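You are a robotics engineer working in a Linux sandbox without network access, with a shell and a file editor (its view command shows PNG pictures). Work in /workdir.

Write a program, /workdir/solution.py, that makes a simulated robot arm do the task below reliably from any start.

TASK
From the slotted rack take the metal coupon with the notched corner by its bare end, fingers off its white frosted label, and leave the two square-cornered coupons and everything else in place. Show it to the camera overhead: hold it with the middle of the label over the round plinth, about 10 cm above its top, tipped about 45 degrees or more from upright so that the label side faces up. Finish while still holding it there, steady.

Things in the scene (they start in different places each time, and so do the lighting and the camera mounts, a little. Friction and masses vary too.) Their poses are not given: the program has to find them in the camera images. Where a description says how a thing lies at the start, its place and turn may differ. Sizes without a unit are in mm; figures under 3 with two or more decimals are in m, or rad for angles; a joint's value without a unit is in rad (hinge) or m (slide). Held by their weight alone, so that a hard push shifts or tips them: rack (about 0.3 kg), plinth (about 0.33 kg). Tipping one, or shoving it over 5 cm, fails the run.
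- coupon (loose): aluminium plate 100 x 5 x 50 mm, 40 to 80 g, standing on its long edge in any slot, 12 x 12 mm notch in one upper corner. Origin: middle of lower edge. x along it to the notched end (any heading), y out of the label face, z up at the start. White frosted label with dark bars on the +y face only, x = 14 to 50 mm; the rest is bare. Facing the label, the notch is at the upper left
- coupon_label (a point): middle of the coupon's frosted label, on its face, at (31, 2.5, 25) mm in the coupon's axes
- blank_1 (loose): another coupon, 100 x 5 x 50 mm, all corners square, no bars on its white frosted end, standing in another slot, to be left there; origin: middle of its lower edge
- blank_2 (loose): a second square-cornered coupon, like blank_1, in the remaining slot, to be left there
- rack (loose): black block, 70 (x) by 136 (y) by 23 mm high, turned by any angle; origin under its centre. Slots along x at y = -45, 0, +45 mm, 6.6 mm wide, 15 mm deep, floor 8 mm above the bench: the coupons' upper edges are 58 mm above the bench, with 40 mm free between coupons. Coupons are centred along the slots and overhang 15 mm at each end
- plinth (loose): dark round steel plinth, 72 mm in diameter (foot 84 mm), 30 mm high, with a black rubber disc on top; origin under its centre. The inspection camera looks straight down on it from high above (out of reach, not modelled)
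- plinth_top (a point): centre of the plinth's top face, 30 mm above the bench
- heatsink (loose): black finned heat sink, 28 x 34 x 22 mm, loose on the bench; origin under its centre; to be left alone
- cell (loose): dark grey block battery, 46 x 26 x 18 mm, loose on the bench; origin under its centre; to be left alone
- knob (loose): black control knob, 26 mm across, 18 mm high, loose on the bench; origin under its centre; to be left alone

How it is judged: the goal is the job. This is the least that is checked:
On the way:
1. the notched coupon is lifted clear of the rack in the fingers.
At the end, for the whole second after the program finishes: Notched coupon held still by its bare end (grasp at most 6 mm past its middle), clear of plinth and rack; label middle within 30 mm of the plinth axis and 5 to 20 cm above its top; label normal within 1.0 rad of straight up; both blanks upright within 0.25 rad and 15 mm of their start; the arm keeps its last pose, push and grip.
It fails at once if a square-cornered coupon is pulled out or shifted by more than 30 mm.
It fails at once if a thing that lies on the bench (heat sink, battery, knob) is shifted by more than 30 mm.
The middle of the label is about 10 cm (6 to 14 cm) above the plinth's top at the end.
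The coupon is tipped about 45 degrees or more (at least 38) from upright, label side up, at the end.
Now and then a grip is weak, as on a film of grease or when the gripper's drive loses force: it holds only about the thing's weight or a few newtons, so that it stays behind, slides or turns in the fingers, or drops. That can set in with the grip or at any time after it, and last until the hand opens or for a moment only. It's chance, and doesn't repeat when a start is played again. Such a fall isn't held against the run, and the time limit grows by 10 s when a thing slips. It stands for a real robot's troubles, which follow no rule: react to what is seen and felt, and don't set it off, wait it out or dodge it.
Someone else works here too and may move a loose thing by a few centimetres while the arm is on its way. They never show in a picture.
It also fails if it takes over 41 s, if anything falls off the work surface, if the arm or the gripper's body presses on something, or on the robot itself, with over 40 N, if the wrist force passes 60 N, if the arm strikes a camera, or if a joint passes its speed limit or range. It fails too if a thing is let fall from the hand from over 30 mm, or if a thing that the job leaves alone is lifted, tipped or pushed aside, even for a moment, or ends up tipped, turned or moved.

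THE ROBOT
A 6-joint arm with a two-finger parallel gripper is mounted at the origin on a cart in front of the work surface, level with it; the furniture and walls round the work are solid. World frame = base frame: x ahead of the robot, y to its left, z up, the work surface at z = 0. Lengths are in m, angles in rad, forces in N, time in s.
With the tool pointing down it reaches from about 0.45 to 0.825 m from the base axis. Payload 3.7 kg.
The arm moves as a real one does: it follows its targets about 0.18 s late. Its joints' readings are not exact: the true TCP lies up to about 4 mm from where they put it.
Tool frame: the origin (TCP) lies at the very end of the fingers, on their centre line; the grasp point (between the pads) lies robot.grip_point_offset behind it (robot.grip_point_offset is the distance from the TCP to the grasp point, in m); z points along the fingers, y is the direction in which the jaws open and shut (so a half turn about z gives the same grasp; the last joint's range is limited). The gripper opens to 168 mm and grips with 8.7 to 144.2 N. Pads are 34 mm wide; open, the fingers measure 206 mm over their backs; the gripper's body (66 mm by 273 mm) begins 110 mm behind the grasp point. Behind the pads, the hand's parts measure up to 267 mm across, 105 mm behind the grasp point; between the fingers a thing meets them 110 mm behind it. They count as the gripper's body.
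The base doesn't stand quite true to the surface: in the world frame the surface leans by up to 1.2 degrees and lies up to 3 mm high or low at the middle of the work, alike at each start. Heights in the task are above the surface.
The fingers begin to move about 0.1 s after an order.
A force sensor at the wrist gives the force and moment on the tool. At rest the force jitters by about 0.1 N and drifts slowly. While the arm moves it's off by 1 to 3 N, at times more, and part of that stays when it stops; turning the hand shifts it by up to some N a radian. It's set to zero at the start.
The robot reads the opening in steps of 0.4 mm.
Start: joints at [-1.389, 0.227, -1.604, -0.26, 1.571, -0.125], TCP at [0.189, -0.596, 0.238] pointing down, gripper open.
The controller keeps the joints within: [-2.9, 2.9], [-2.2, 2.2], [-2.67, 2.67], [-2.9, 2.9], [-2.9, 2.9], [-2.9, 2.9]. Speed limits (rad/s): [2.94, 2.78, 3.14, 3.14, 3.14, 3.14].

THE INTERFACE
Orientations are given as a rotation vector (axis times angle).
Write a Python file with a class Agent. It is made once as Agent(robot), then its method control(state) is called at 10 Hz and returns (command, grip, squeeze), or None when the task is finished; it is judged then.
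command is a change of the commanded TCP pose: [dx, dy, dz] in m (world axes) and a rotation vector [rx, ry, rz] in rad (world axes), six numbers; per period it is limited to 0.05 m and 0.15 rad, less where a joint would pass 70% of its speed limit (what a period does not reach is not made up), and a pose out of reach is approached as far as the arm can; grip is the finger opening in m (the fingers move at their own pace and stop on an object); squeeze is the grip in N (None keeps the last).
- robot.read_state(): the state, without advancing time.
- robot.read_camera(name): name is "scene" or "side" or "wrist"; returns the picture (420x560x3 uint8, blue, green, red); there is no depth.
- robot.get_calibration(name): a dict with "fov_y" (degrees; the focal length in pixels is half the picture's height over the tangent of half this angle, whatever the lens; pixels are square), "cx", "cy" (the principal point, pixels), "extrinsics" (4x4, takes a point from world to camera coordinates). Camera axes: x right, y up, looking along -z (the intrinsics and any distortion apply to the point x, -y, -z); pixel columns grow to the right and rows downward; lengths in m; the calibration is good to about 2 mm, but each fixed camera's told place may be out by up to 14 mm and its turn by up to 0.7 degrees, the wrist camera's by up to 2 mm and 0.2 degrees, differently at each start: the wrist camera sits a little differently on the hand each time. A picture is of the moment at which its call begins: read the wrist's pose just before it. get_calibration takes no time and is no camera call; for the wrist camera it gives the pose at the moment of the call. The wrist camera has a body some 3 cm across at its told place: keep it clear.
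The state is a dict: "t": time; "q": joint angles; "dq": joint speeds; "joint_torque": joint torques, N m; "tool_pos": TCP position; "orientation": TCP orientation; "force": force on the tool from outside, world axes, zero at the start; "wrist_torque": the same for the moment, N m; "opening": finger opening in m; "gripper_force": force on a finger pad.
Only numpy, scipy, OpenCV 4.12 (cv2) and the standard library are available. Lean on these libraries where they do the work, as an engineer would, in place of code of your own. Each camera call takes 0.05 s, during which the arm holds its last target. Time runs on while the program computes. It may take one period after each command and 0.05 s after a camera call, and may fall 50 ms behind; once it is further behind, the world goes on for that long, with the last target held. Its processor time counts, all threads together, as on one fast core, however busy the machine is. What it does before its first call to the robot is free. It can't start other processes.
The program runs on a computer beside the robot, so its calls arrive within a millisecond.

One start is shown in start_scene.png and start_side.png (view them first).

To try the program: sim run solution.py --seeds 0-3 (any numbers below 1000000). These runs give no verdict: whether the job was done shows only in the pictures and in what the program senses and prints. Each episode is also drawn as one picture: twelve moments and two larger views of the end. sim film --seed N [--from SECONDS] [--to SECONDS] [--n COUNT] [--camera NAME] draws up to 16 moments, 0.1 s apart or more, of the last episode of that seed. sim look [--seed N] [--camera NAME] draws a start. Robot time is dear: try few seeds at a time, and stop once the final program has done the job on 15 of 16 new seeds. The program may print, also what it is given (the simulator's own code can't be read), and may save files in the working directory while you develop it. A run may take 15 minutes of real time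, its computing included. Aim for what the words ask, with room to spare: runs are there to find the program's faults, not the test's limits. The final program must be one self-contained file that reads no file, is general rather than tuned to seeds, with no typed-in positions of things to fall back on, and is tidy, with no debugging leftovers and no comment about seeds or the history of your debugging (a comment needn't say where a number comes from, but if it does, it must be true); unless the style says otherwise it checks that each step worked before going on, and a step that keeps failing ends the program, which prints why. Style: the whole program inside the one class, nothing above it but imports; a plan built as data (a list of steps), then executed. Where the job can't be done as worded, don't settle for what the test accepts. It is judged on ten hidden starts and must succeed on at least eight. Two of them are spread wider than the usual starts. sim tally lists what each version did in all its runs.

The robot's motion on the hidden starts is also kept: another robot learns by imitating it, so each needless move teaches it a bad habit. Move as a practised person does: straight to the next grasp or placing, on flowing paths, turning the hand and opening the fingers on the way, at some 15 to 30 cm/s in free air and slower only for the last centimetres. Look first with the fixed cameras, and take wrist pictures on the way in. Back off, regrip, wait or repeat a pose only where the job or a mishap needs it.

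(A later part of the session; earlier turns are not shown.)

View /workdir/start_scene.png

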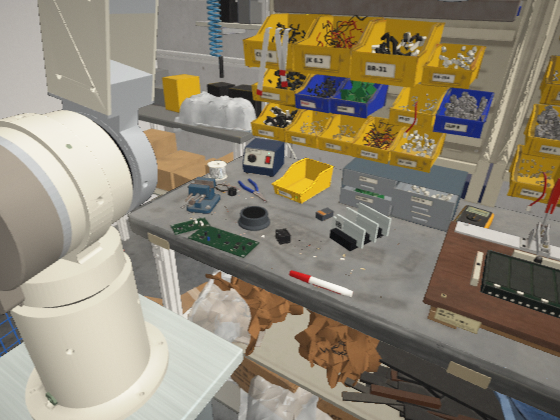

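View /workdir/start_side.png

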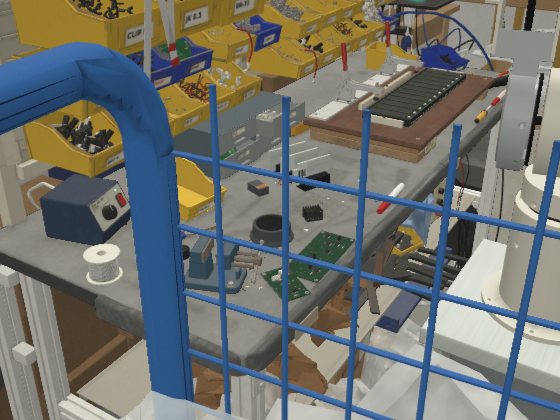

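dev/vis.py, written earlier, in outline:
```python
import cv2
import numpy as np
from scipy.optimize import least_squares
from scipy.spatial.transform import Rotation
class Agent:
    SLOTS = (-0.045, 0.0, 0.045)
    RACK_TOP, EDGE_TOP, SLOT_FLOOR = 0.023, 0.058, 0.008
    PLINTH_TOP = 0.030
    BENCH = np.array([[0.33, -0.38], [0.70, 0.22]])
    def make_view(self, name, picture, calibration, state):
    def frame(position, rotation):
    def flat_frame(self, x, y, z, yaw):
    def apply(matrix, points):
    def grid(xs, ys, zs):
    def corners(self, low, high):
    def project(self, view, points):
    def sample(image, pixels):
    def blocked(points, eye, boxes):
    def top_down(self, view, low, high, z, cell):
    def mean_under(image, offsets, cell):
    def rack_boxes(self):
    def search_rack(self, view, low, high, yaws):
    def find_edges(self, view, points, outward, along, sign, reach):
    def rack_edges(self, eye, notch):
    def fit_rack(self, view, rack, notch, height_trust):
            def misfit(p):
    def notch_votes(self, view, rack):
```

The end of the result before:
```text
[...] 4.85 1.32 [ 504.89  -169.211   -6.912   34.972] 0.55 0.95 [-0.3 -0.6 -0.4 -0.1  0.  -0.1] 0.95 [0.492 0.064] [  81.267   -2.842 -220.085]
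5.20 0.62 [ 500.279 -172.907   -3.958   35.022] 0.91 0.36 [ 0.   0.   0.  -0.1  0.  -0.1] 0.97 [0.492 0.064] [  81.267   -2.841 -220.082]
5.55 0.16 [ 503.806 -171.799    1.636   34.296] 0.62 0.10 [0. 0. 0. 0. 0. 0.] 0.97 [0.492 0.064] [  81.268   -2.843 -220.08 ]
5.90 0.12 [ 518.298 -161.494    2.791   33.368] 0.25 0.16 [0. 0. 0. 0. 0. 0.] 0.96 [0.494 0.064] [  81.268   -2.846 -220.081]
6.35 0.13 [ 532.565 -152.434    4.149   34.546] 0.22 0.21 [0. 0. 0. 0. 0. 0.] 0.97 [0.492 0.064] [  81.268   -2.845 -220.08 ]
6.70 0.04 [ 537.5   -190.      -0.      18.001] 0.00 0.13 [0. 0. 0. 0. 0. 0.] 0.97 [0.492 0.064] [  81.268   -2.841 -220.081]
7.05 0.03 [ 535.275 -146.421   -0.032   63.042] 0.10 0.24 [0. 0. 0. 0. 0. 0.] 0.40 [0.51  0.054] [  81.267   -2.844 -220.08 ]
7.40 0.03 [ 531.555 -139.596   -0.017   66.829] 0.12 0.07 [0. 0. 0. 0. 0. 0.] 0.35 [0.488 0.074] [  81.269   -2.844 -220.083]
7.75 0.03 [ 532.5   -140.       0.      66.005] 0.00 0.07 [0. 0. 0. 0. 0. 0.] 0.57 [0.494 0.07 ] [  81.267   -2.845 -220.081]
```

```bash
cd /workdir; cat > dev/t2.py <<'E'
import sys;sys.path.insert(0,'dev')
from vis import *
import pickle,glob,time
np.set_printoptions(precision=3,suppress=True,linewidth=200)
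A=Agent()
def off(v,st):
    b,g,r=cv2.split(v['colour']);green=g-(r+b)/2
    pts=A.apply(v['tool'],[(.011,s*(st['opening']/2+.008),-.059) for s in(-1,1)])
    L,R=sorted(A.project(v,pts).tolist())
    a=cv2.getRectSubPix(green,(25,25),(L[0],L[1]+6));c=cv2.getRectSubPix(green,(49,25),(R[0],R[1]+6))
    m=cv2.matchTemplate(c,a[:,::-1].copy(),cv2.TM_CCOEFF_NORMED)[0];i=m[1:-1].argmax()+1
    d=i-12+.5*(m[i+1]-m[i-1])/(2*m[i]-m[i-1]-m[i+1])
    return round(float(d/2/1.81),2),round(float(m[i]),2)
for i,f in enumerate(sorted(glob.glob('dev/start_*'))):
    d=pickle.load(open(f,'rb'));v=A.make_view('wrist',*d['wrist'],d['state'])
    print(i,off(v,d['state']),A.apply(np.linalg.inv(v['tool']),v['eye'])*1e3)
for f in glob.glob('dev/survey_*')+glob.glob('dev/shelf_*'):
  log,pics=pickle.load(open(f,'rb'))
  print([off(A.make_view(n,im,c,st),st) for n,im,c,st in pics if n=='wrist'])
W=[p for p in pics if p[0]=='wrist']
out=[]
for x in (.73,.74,.75):
  row=[]
  for k in (11,14,17):
    v=A.make_view(*W[k]); pl=np.array([[0,0,x],[-.001,0,.15],[0,-.001,.45],[0,0,1]])
    row.append(cv2.warpPerspective(v['grey'],v['P']@pl,(560,400),flags=17))
  out.append(np.dstack(row))
cv2.imwrite('dev/a.png',cv2.resize(np.vstack(out),None,fx=1.5,fy=1.5))
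print([W[k][3]['tool_pos'] for k in (11,14,17)])
E
python3 dev/t2.py
```

View /workdir/dev/a.png

```text
0 (0.42, 0.97) [  81.266   -2.845 -220.077]
1 (-0.05, 0.98) [  81.267   -2.842 -220.082]
2 (0.29, 0.96) [  81.266   -2.842 -220.081]
3 (-1.45, 0.98) [  81.266   -2.843 -220.081]
4 (-0.05, 0.99) [  81.267   -2.841 -220.082]
5 (0.43, 0.98) [  81.266   -2.843 -220.078]
6 (0.55, 0.99) [  81.267   -2.846 -220.079]
7 (-0.53, 0.98) [  81.266   -2.843 -220.082]
8 (-0.65, 0.96) [  81.267   -2.844 -220.085]
9 (0.83, 0.99) [  81.267   -2.841 -220.076]
10 (-1.43, 0.98) [  81.267   -2.842 -220.084]
11 (0.68, 0.95) [  81.267   -2.84  -220.082]
12 (-0.28, 0.99) [  81.266   -2.842 -220.082]
13 (1.12, 0.98) [  81.267   -2.842 -220.079]
14 (0.39, 0.97) [  81.268   -2.845 -220.085]
15 (-1.99, 0.99) [  81.266   -2.846 -220.084]
16 (-0.31, 0.99) [  81.265   -2.843 -220.082]
17 (0.27, 0.98) [  81.266   -2.842 -220.08 ]
18 (-0.3, 0.97) [  81.267   -2.845 -220.083]
19 (-1.15, 0.97) [  81.267   -2.847 -220.079]
[(0.43, 0.96), (0.5, 0.98), (0.52, 0.98), (0.52, 0.98), (0.52, 0.98), (0.51, 0.99), (0.57, 0.99), (0.56, 0.99), (0.53, 0.99), (0.56, 0.99), (0.55, 0.99), (0.54, 0.99), (0.53, 0.99), (0.56, 0.98), (0.51, 0.97), (0.53, 0.95), (0.56, 0.95), (0.64, 0.94), (0.56, 0.97), (0.52, 0.97), (0.54, 0.98), (0.54, 0.98)]
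[(-0.28, 0.99), (-0.28, 0.99), (-0.26, 0.99), (-0.26, 0.98), (-0.26, 0.98), (-0.28, 0.98), (-0.26, 0.97), (-0.25, 0.98), (-0.26, 0.98), (-0.25, 0.98), (-0.27, 0.98), (-0.25, 0.97), (-0.26, 0.97), (-0.27, 0.97), (-0.25, 0.98), (-0.27, 0.98), (-0.27, 0.97), (-0.27, 0.97), (-0.26, 0.98), (-0.25, 0.98), (-0.26, 0.97), (-0.26, 0.98), (-0.27, 0.97), (-0.27, 0.97), (-0.3, 0.96), (-0.31, 0.94), (-0.29, 0.95), (-0.3, 0.94)]
[array([ 0.586, -0.279,  0.371]), array([ 0.611, -0.139,  0.371]), array([0.611, 0.011, 0.372])]
[ WARN:0@0.689] global loadsave.cpp:1063 imwrite_ Unsupported depth image for selected encoder is fallbacked to CV_8U.
```

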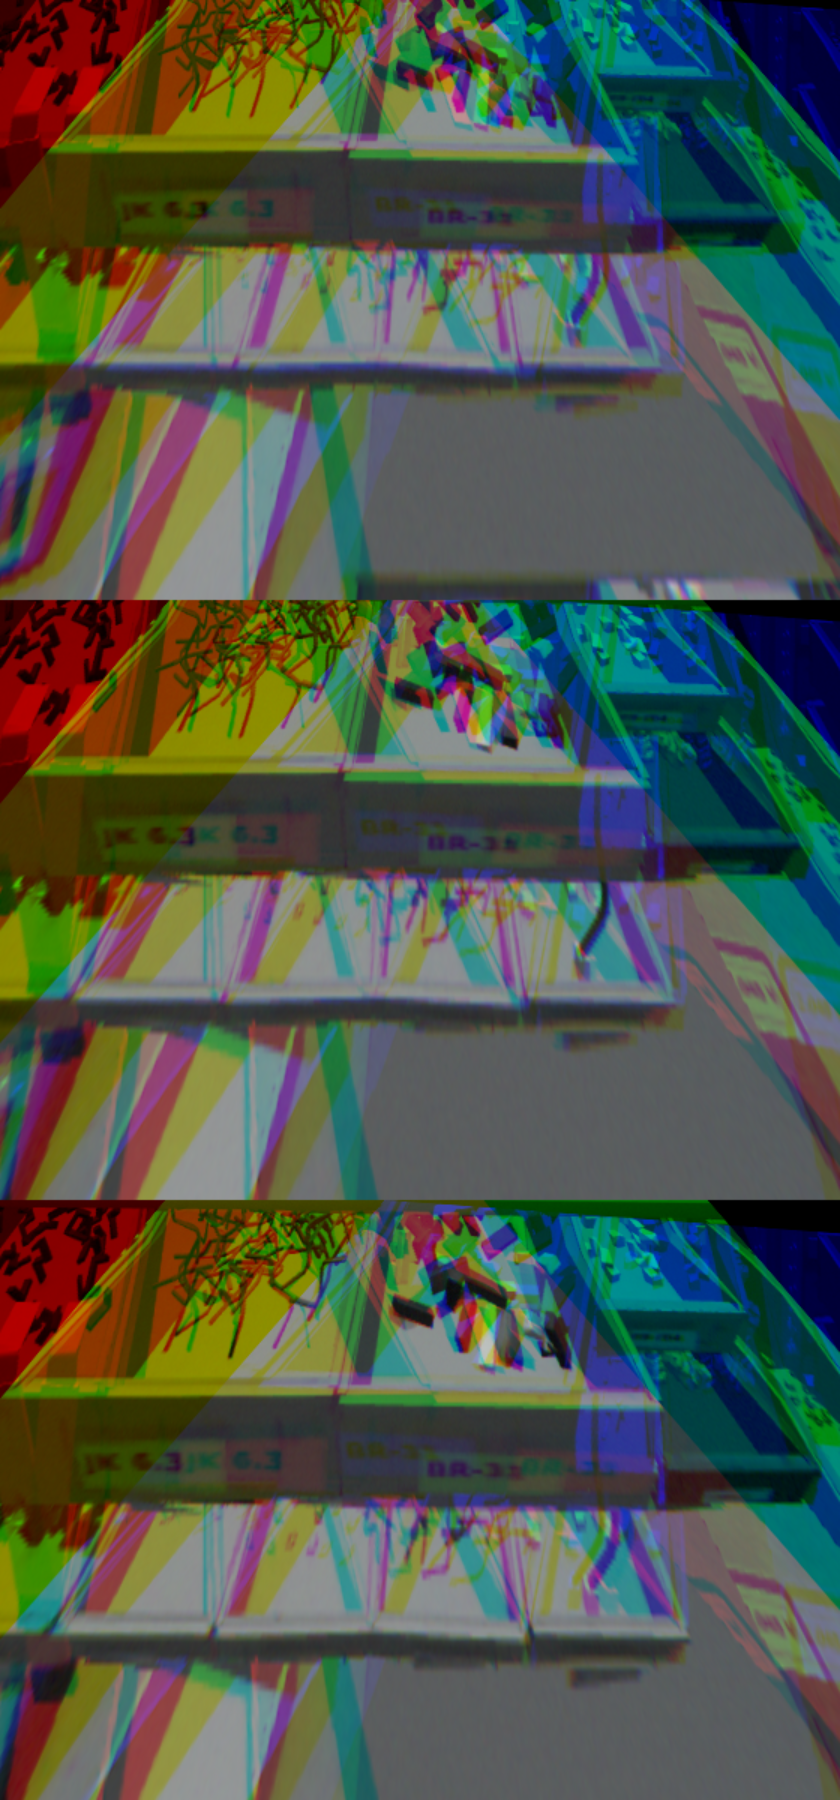

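```bash
cd /workdir; cat > dev/head.py <<'E'
import cv2
import numpy as np
from scipy.optimize import least_squares
from scipy.spatial.transform import Rotation


class Agent:
    """Takes the notched coupon from the rack and shows its label over the plinth.

    A hand pose is a 6-vector: TCP position, tilt from pointing down (a rotation vector in the
    world's xy plane) and heading of the tool's x axis, the side on which the wrist camera sits.
    """

    SLOTS = (-0.045, 0.0, 0.045)
    SLOT_FLOOR, RACK_TOP, EDGE_TOP, PLINTH_TOP = 0.008, 0.023, 0.058, 0.030
    COUPON = ((-0.05, -0.0025, 0.0), (0.05, 0.0025, 0.05))
    LABEL = np.array([0.031, 0.0025, 0.025])
    BENCH = np.array([[0.33, -0.38], [0.70, 0.22]])               # part of the bench that is searched
    SHELF = ((0.105, 0.125, 0.305, 0.340), (0.655, 0.738, 0.738, 0.680))  # height, furthest free x
    CAMERA = np.array([0.081, -0.003, -0.220])                    # wrist camera in tool axes

    GRASP_X, GRASP_Z = -0.017, 0.035                              # grasp point in the coupon's axes
    SLOT_OPENING, SQUEEZE = 0.028, 50.0
    SHOW_HEIGHT, SHOW_TILT = 0.105, np.radians(51)

    def __init__(self, robot):
        cv2.setNumThreads(1)
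        self.robot = robot
        self.state = robot.read_state()
        self.pose = self.pose_of(self.tool())       # where the path is
        self.sent = self.pose.copy()                # the commanded pose: the path plus the lean
        self.rate = np.zeros(6)
        self.lean = 0.0
        self.slot_level = 0.0
        self.trail = [(self.state["t"], self.sent[:3].copy())]
        self.droop = np.zeros(3)
        self.grip = self.state["opening"]
        self.pictures = 0
        self.camera_shift = 0.0
        self.rack = self.notch = self.plinth = self.coupon = self.held = None
        self.votes = np.zeros((3, 2))
        self.seen_at = -np.inf
        self.plan = [
            {"name": "look", "do": self.look, "else": "look", "tries": 3},
            {"name": "reach", "do": self.reach, "else": "look", "tries": 3},
            {"name": "grasp", "do": self.grasp, "else": "reach", "tries": 4},
            {"name": "lift", "do": self.lift, "else": "reach", "tries": 4},
            {"name": "show", "do": self.show, "else": "show", "tries": 4},
        ]
        self.commands = self.execute()

    def control(self, state):
        self.state = state
        self.pictures = 0
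        command = next(self.commands, None)
        return None if command is None else (command, self.grip, self.SQUEEZE)

    def execute(self):
        """Runs the plan. A step yields commands and returns a complaint if its check fails."""
        names = [step["name"] for step in self.plan]
        failures = dict.fromkeys(names, 0)
        index = 0
        while index < len(self.plan):
            step = self.plan[index]
            complaint = yield from step["do"]()
            print(step["name"], round(self.state["t"], 2))
            if complaint is None:
                index += 1
                continue
            failures[step["name"]] += 1
            print(f"{step['name']}: {complaint}")
            if failures[step["name"]] >= step["tries"]:
                print(f"Giving up: '{step['name']}' keeps failing.")
                return
            index = names.index(step["else"])
        print("Done.")

    # ---- steps

    def look(self):
        self.calibrate_wrist()
        view = self.snap("scene")
        score, rack = self.search_rack(view, *self.BENCH, np.radians(np.arange(0, 180, 10)))
        self.rack, fit, _ = self.fit_rack(view, rack, None, 3000)
        if score < 0.8 or fit < 0.6:
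            yield self.stay()
            return "no rack in the scene picture"
        self.count_notch(view)
        score, self.plinth = self.search_plinth(view, *self.BENCH)
        if score < 0.6:
            yield self.stay()
            return "no plinth in the scene picture"

    def reach(self):
        self.grip = self.SLOT_OPENING
        self.style = self.choose_grasp()

        def above():
            goal = self.grasp_pose(*self.style)
            goal[2] += 0.05
            return goal

        yield from self.glide(above, 0.2, (0, 0, -0.08), self.watch_rack)

    def grasp(self):
        yield from self.glide(lambda: self.grasp_pose(*self.style), 0.06, watch=self.watch_rack)
        yield self.stay()
        self.grip = 0.0
        for _ in range(12):
            yield self.stay()
            if self.state["gripper_force"] > 0.5 * self.SQUEEZE:
                break
        self.held = np.linalg.inv(self.tool()) @ self.coupon
        print("held", self.held[:3, 3], self.state["opening"])

    def lift(self):
        goal = self.pose + (0, 0, 0.06, 0, 0, 0)
        yield from self.glide(lambda: goal, 0.09, (0, 0, 0.12), self.watch_hand)

    def show(self):
        heading = self.choose_show()
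        yield from self.glide(lambda: self.show_pose(heading), 0.16, watch=self.watch_hand)
        for _ in range(3):
            self.watch_hand()
            yield self.stay()

    def watch_rack(self):
        self.slot_level = self.rack[2] + self.EDGE_TOP - 0.01
        if self.in_sight(np.r_[self.rack[:2], self.EDGE_TOP]):
            view = self.snap("wrist")
            self.track_rack(view)
            self.track_plinth(view)

    def watch_hand(self):
        view = self.snap("wrist")
        self.track_plinth(view)

    # ---- choosing poses

    def grasp_pose(self, side, pitch, near):
        """Hand pose on the coupon in its slot; side 1 puts the wrist camera over the label end."""
        along = self.coupon[:3, 0]
        heading = near + self.wrap(np.arctan2(side * along[1], side * along[0]) - near)
        pose = np.r_[0, 0, 0, pitch * self.coupon[:2, 1], heading]
        height = self.GRASP_Z + 0.015 * abs(np.sin(pitch))
        pose[:3] = self.apply(self.coupon, (self.GRASP_X, 0, height)) + self.robot.grip_point_offset * self.turn(pose)[:, 2]
        return pose

    def choose_grasp(self):
        def cost(style):
            pose = self.grasp_pose(*style)
            lifted = pose + (0, 0, 0.05, 0, 0, 0)
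            return (0.3 * abs(pose[5] - self.pose[5]) + abs(pose[5] - 0.55) + 2 * abs(style[1]) + self.strain(pose)
                    + 150 * max(0, 0.012 - self.shelf_room(pose)) + 15 * max(0, -self.shelf_room(lifted)))

        styles = [(side, pitch, 0.0) for side in (1, -1) for pitch in np.radians(np.arange(-25, 26, 5))]
        side, pitch, _ = best = min(styles, key=cost)
        return side, pitch, self.grasp_pose(*best)[5]

    def show_pose(self, heading):
        facing = np.sign(self.held[1, 1])
        pose = np.r_[0, 0, 0, -facing * self.SHOW_TILT * np.array([np.cos(heading), np.sin(heading)]), heading]
        target = np.r_[self.plinth, self.rack[2] + self.PLINTH_TOP + self.SHOW_HEIGHT]
        pose[:3] = target - self.turn(pose) @ self.apply(self.held, self.LABEL)
        return pose

    def choose_show(self):
        def cost(heading):
            pose = self.show_pose(heading)
            return abs(heading - self.pose[5]) + self.strain(pose) + 200 * max(0, 0.03 - self.shelf_room(pose))

        return min(self.pose[5] + np.radians(np.arange(-140, 141, 5)), key=cost)

    def joints(self, pose):
        """Inverse kinematics, on the elbow-up branch that the arm starts in."""
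        turn = self.turn(pose)
        wrist = pose[:3] - 0.3134 * turn[:, 2]
        q1 = np.arctan2(wrist[1], wrist[0]) - np.arcsin(0.078 / max(np.hypot(*wrist[:2]), 0.078))
        out, across = np.array([np.cos(q1), np.sin(q1), 0]), np.array([-np.sin(q1), np.cos(q1), 0])
        link = np.cross(turn[:, 2], across)
        link /= np.linalg.norm(link)
        forearm_end = wrist - 0.2302 * link - (0, 0, 0.3096)
        upper, fore = 0.3346, 0.3257
        span = np.hypot(forearm_end @ out, forearm_end[2])
        bend = np.arccos(np.clip((span ** 2 - upper ** 2 - fore ** 2) / (2 * upper * fore), -1, 1))
        q2 = np.arctan2(forearm_end @ out, forearm_end[2]) - np.arctan2(fore * np.sin(bend), upper + fore * np.cos(bend))
        q4 = np.arctan2(link @ out, link[2]) - q2 - bend
        q5 = np.arccos(-turn[:, 2] @ across)
        q6 = np.arctan2(np.cross(link, turn[:, 0]) @ turn[:, 2], link @ turn[:, 0])
        return np.array([q1, q2, -bend, q4, q5, q6])

    def strain(self, pose):
        """Penalty for coming near a joint's limit or the wrist's singularity."""
        q = self.joints(pose)
        return 20 * (max(0, -q[2] - 2.45) + max(0, abs(q[5]) - 2.6) + max(0, abs(q[4] - np.pi / 2) - 1.1) + max(0, -q[3] - 1.7))

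    def shelf_room(self, pose):
        """Free distance from the gripper's body and the wrist camera to the shelf behind the bench."""
        hand = np.vstack([self.grid((-0.034, 0.034), (-0.137, 0.137), (-0.117, -0.19, -0.265)),
                          self.corners(self.CAMERA - 0.02, self.CAMERA + 0.02)])
        points = pose[:3] + hand @ self.turn(pose).T
        return np.min(np.interp(points[:, 2], *self.SHELF) - points[:, 0])

    # ---- moving

    def glide(self, goal, speed, end_velocity=(0, 0, 0), watch=None):
        """Moves to goal() on a cubic that is planned anew each period, at about this mean speed.

        watch() runs each period; a complaint from it ends the move and is returned.
        """
        end_rate = np.r_[end_velocity, 0, 0, 0]

        def time_for(gap, pace):
            return max(np.linalg.norm(gap[:3]) / speed, np.linalg.norm(gap[3:]) / 0.75) / pace

        left = max(time_for(goal() - self.pose, 1), 0.4)
        aim = goal()
        while left > 1e-3:
            complaint = watch() if watch else None
            if complaint:
                return complaint
            previous, aim = aim, goal()
            gap = aim - np.r_[self.droop, 0, 0, 0] - self.pose
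            period = 0.1 + 0.05 * self.pictures
            left = max(left, time_for(gap, 1.35), min(0.8, 25 * np.linalg.norm((aim - previous)[:3])))
            left = period if left < 1.3 * period else left
            s = period / left
            square = 3 * gap - left * (2 * self.rate + end_rate)
            cube = left * (self.rate + end_rate) - 2 * gap
            command, share = self.step(left * self.rate * s + square * s ** 2 + cube * s ** 3, period)
            self.rate = share * (self.rate + (2 * square * s + 3 * cube * s ** 2) / left)
            left -= period * (1 if left > period else share)
            yield command

    def stay(self):
        self.rate = np.zeros(6)
        return self.step(np.zeros(6), 0.1 + 0.05 * self.pictures)[0]

    def step(self, change, period):
        """Command for one period, leaning the hand off the shelf and keeping within the speed limits."""
        tip = np.array([0, 0, 0, 0, -1.0, 0])
        most = np.radians(5) + 12 * max(0, self.pose[2] + change[2] - self.slot_level)
        need = 0.0
        while need < min(most, 0.5) and min(self.shelf_room(self.pose + k * change + need * tip) for k in (1, 2)) < 0.005:
            need += 0.01
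        lean_change = np.clip(need - self.lean, -0.4 * period, 0.6 * period)
        target = self.pose + change + (self.lean + lean_change) * tip
        spin = Rotation.from_matrix(self.turn(target) @ self.turn(self.sent).T).magnitude()
        joint_step = np.abs(self.wrap(self.joints(target) - self.joints(self.sent))).max()
        share = 1 / max(1, np.linalg.norm((target - self.sent)[:3]) / 0.048, spin / 0.145, joint_step / 0.18)
        self.pose = self.pose + share * change
        self.lean += share * lean_change
        before, self.sent = self.sent, self.pose + self.lean * tip
        self.trail.append((self.state["t"] + period, self.sent[:3].copy()))
        return np.r_[(self.sent - before)[:3], Rotation.from_matrix(self.turn(self.sent) @ self.turn(before).T).as_rotvec()], share

    @staticmethod
    def wrap(angle):
        return (angle + np.pi) % (2 * np.pi) - np.pi

    @staticmethod
    def turn(pose):
        c, s = np.cos(pose[5]), np.sin(pose[5])
        return cv2.Rodrigues(np.array([pose[3], pose[4], 0.0]))[0] @ np.array([[c, s, 0], [s, -c, 0], [0, 0, -1]])

    @staticmethod
    def pose_of(tool):
        tilt = Rotation.align_vectors([tool[:3, 2]], [(0, 0, -1)])[0]
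        side = tilt.inv().apply(tool[:3, 0])
        return np.r_[tool[:3, 3], tilt.as_rotvec()[:2], np.arctan2(side[1], side[0])]

    def tool(self):
        return self.frame(self.state["tool_pos"], Rotation.from_rotvec(self.state["orientation"]).as_matrix())

    # ---- keeping track of things

    def snap(self, name):
        self.state = self.robot.read_state()
        calibration = dict(self.robot.get_calibration(name))
        if name == "wrist":
            calibration["extrinsics"] = self.frame((self.camera_shift, 0, 0), np.eye(3)) @ calibration["extrinsics"]
        self.pictures += 1
        return self.make_view(name, self.robot.read_camera(name), calibration, self.state)

    def calibrate_wrist(self):
        """Finds the wrist camera's sideways offset from the mirror symmetry of the two green pads."""
        view = self.snap("wrist")
        blue, green, red = cv2.split(view["colour"])
        green = green - (red + blue) / 2
        pads = self.apply(view["tool"], [(0.008, s * (self.state["opening"] / 2 + 0.008), -0.059) for s in (-1, 1)])
        left, right = sorted(self.project(view, pads).tolist())
        mirrored = cv2.flip(cv2.getRectSubPix(green, (25, 25), left), 1)
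        match = cv2.matchTemplate(cv2.getRectSubPix(green, (49, 25), right), mirrored, cv2.TM_CCOEFF_NORMED)[0]
        at = match[1:-1].argmax() + 1
        if match[at] > 0.8:
            shift = at - 12 + 0.5 * (match[at + 1] - match[at - 1]) / (2 * match[at] - match[at - 1] - match[at + 1])
            self.camera_shift += shift / 2 * np.linalg.norm(pads[1] - pads[0]) / (right[0] - left[0])

    def in_sight(self, point):
        x, y, z = self.apply(np.linalg.inv(self.tool()), point) - self.CAMERA
        return abs(y) < 0.9 * z and -0.6 * z < x < 0.45 * z

    def count_notch(self, view):
        self.votes += self.notch_votes(view, self.rack)
        slot, k = np.unravel_index(self.votes.argmax(), self.votes.shape)
        self.notch = (slot, 2 * k - 1)
        self.coupon = self.flat_frame(*self.rack) @ self.flat_frame(0, self.SLOTS[slot], self.SLOT_FLOOR, 0 if k else np.pi)

    def track_rack(self, view):
        rack, fit, seen = self.fit_rack(view, self.rack, self.notch, 300)
        if fit < 0.75:
            yaws = self.rack[3] + np.radians(np.arange(-24, 25, 6))
            _, guess = self.search_rack(view, self.rack[:2] - 0.06, self.rack[:2] + 0.06, yaws)
            rack, fit, seen = self.fit_rack(view, guess + (0, 0, self.rack[2], 0), self.notch, 300)
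        print("  rack %.2f" % self.state["t"], (rack * [1e3, 1e3, 1e3, 57.3]).round(1), round(fit, 2), round(seen, 2), self.notch_votes(view, rack).ravel().round(1))
        if fit >= 0.72 and seen > 0.4:
            self.rack, self.seen_at = rack, self.state["t"]
            self.count_notch(view)

    def track_plinth(self, view):
        if self.in_sight(np.r_[self.plinth, self.PLINTH_TOP]):
            score, place = self.search_plinth(view, self.plinth - 0.06, self.plinth + 0.06)
            print("  plinth %.2f" % self.state["t"], round(score, 2), place.round(3))
            if score > 0.8:
                self.plinth = place

E
cat > dev/wrap.py <<'E'


import pickle, time
_Base = Agent
class _Spy:
    def __init__(s, r): s.r=r; s.grip_point_offset=r.grip_point_offset; s.pics=[]
    def read_state(s): return s.r.read_state()
    def get_calibration(s,n): return s.r.get_calibration(n)
    def read_camera(s,n):
        st=s.r.read_state(); c=s.r.get_calibration(n); im=s.r.read_camera(n); s.pics.append((n,im,c,st)); return im
class Agent(_Base):
    def __init__(s, robot):
        np.set_printoptions(precision=4,suppress=True,linewidth=200)
        s._f=open('/workdir/dev/logs/%d.pkl'%(time.time()*1000),'wb')
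        super().__init__(_Spy(robot))
    def control(s, st):
        out=super().control(st)
        keep={k:getattr(s,k,None) for k in ('sent','rack','coupon','held','plinth','camera_shift','notch','lean','grip')}
        pickle.dump((st,keep,s.robot.pics),s._f); s._f.flush(); s.robot.pics=[]
        return out
E
cat > dev/lg.py <<'E'
import pickle,glob
def load(i):
    f=open(sorted(glob.glob('/workdir/dev/logs/*'))[i],'rb');o=[]
    while True:
        try:o.append(pickle.load(f))
        except EOFError:return o
E
mkdir -p dev/logs; (cat dev/head.py; sed -n '/# ---- pictures/,$p' dev/vis.py) > solution.py; cat solution.py dev/wrap.py > dev/try.py
cat > dev/t3.py <<'E'
import sys;sys.path.insert(0,'.')
from solution import *
import pickle,glob,time
np.set_printoptions(precision=2,suppress=True,linewidth=200)
class Rb:
    grip_point_offset=.0115
    def __init__(s,d):s.d=d
    def read_state(s):return s.d['state']
    def get_calibration(s,n):return s.d[n][1]
    def read_camera(s,n):return s.d[n][0]
for i,f in enumerate(sorted(glob.glob('dev/start_*'))):
    A=Agent(Rb(pickle.load(open(f,'rb'))));t=time.time();list(A.look());t1=time.time()
    if i==0:print(A.joints(A.pose),A.state['q'])
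    s=A.choose_grasp();g=A.grasp_pose(*s);A.pose=g;A.held=np.linalg.inv(A.frame(g[:3],A.turn(g)))@A.coupon
    h=A.choose_show();p=A.show_pose(h)
    print(i,'%.2f %.2f %.1f'%(t1-t,time.time()-t1,A.camera_shift*1e3),s[0],np.degrees([s[1],s[2],h]).round(),g[:2],'room %.3f %.3f'%(A.shelf_room(g),A.shelf_room(p)),A.joints(g),A.joints(p))
E
python3 dev/t3.py
```

```text
[-1.39  0.23 -1.61 -0.26  1.57 -0.13] [-1.39  0.23 -1.6  -0.26  1.57 -0.13]
0 0.16 0.02 0.4 -1 [ 0. 33. 33.] [ 0.54 -0.21] room 0.096 0.144 [-0.51  0.47 -2.05 -0.94  1.57 -1.09] [ 0.46  0.5  -2.31 -1.39  0.69 -0.19]
1 0.15 0.02 -0.0 1 [ 0. 24. 24.] [ 0.52 -0.26] room 0.123 0.093 [-0.61  0.47 -2.04 -0.94  1.57 -1.03] [-0.43  0.35 -1.66  0.31  2.11 -1.07]
2 0.14 0.02 0.3 -1 [ 0. 38. 28.] [ 0.52 -0.2 ] room 0.101 0.103 [-0.5   0.43 -2.11 -0.97  1.57 -1.17] [ 0.31  0.59 -2.25 -1.5   0.7  -0.3 ]
3 0.15 0.02 -1.5 -1 [  0. -23.   7.] [ 0.49 -0.3 ] room 0.142 0.038 [-0.68  0.47 -2.05 -0.94  1.57 -0.27] [ 0.21  0.51 -1.92 -0.75  0.69  0.15]
4 0.14 0.02 -0.0 -1 [ 0. 17. 17.] [ 0.57 -0.24] room 0.066 0.077 [-0.52  0.55 -1.9  -0.88  1.57 -0.81] [ 0.31  0.49 -2.06 -0.96  0.68  0.03]
5 0.14 0.02 0.4 1 [  0. -63. -13.] [ 0.59 -0.18] room 0.013 0.187 [-0.42  0.54 -1.92 -0.88  1.57  0.68] [-0.52 -0.01 -2.39 -0.46  2.41 -0.45]
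6 0.14 0.02 0.6 1 [  0. -17. -17.] [ 0.59 -0.12] room 0.040 0.213 [-0.32  0.52 -1.94 -0.9   1.57 -0.03] [-0.71 -0.05 -2.33 -0.25  2.36 -0.61]
7 0.14 0.02 -0.5 -1 [ 0. 82. 37.] [ 0.48 -0.09] room 0.113 0.184 [-0.35  0.3  -2.33 -1.06  1.57 -1.79] [ 0.5   0.49 -2.44 -1.54  0.69 -0.24]
8 0.15 0.02 -0.6 -1 [  0. -54.  -4.] [ 0.45 -0.17] room 0.153 0.030 [-0.52  0.28 -2.36 -1.07  1.57  0.42] [ 0.28  0.5  -1.67 -0.2   0.75  0.53]
9 0.15 0.02 0.8 1 [ 0. 91. 66.] [ 0.53 -0.26] room 0.066 0.038 [-0.58  0.5  -1.99 -0.92  1.57 -2.17] [-0.43  0.66 -1.11  0.69  1.56 -1.58]
10 0.14 0.02 -1.4 -1 [25. 74. 34.] [ 0.62 -0.18] room -0.009 0.096 [-0.6   0.61 -1.72 -0.62  1.98 -1.93] [ 0.33  0.69 -2.22 -1.65  0.72 -0.4 ]
11 0.14 0.02 0.7 -1 [-5. 29. 29.] [ 0.43 -0.1 ] room 0.189 0.092 [-0.36  0.19 -2.42 -0.98  1.5  -0.87] [ 0.34  0.58 -2.19 -1.4   0.7  -0.26]
12 0.14 0.02 -0.3 -1 [ 0. 77. 17.] [ 0.57 -0.12] room 0.029 0.167 [-0.34  0.47 -2.04 -0.94  1.57 -1.67] [ 0.3   0.32 -2.39 -1.12  0.68  0.02]
13 0.14 0.02 1.1 1 [  0. -77. -27.] [ 0.47 -0.28] room 0.131 0.174 [-0.69  0.4  -2.16 -0.99  1.57  0.65] [-0.69  0.06 -2.4  -0.62  2.43 -0.35]
14 0.14 0.02 0.4 -1 [  0. -23. -13.] [ 0.55 -0.25] room 0.081 0.034 [-0.55  0.53 -1.94 -0.89  1.57 -0.15] [ 0.17  0.46 -1.71 -0.15  0.77  0.59]
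15 0.14 0.02 -2.0 -1 [ 0. 31. 31.] [ 0.52 -0.26] room 0.119 0.084 [-0.6   0.47 -2.04 -0.94  1.57 -1.14] [ 0.28  0.67 -2.2  -1.62  0.72 -0.41]
16 0.14 0.02 -0.3 1 [  0. -81. -26.] [ 0.46 -0.24] room 0.136 0.237 [-0.64  0.36 -2.24 -1.03  1.57  0.77] [-0.86 -0.11 -2.38 -0.25  2.36 -0.6 ]
17 0.14 0.02 0.3 -1 [ 0. 22. 22.] [ 0.53 -0.12] room 0.108 0.151 [-0.38  0.4  -2.16 -0.99  1.57 -0.76] [ 0.28  0.45 -2.4  -1.4   0.69 -0.16]
18 0.14 0.02 -0.3 1 [  0. -63. -33.] [ 0.51 -0.27] room 0.091 0.185 [-0.62  0.46 -2.06 -0.95  1.57  0.48] [-0.79  0.06 -2.41 -0.63  2.43 -0.34]
19 0.15 0.02 -1.2 -1 [ 0. 46. 41.] [ 0.47 -0.09] room 0.148 0.161 [-0.35  0.26 -2.39 -1.08  1.57 -1.15] [ 0.52  0.56 -2.35 -1.57  0.7  -0.3 ]
```

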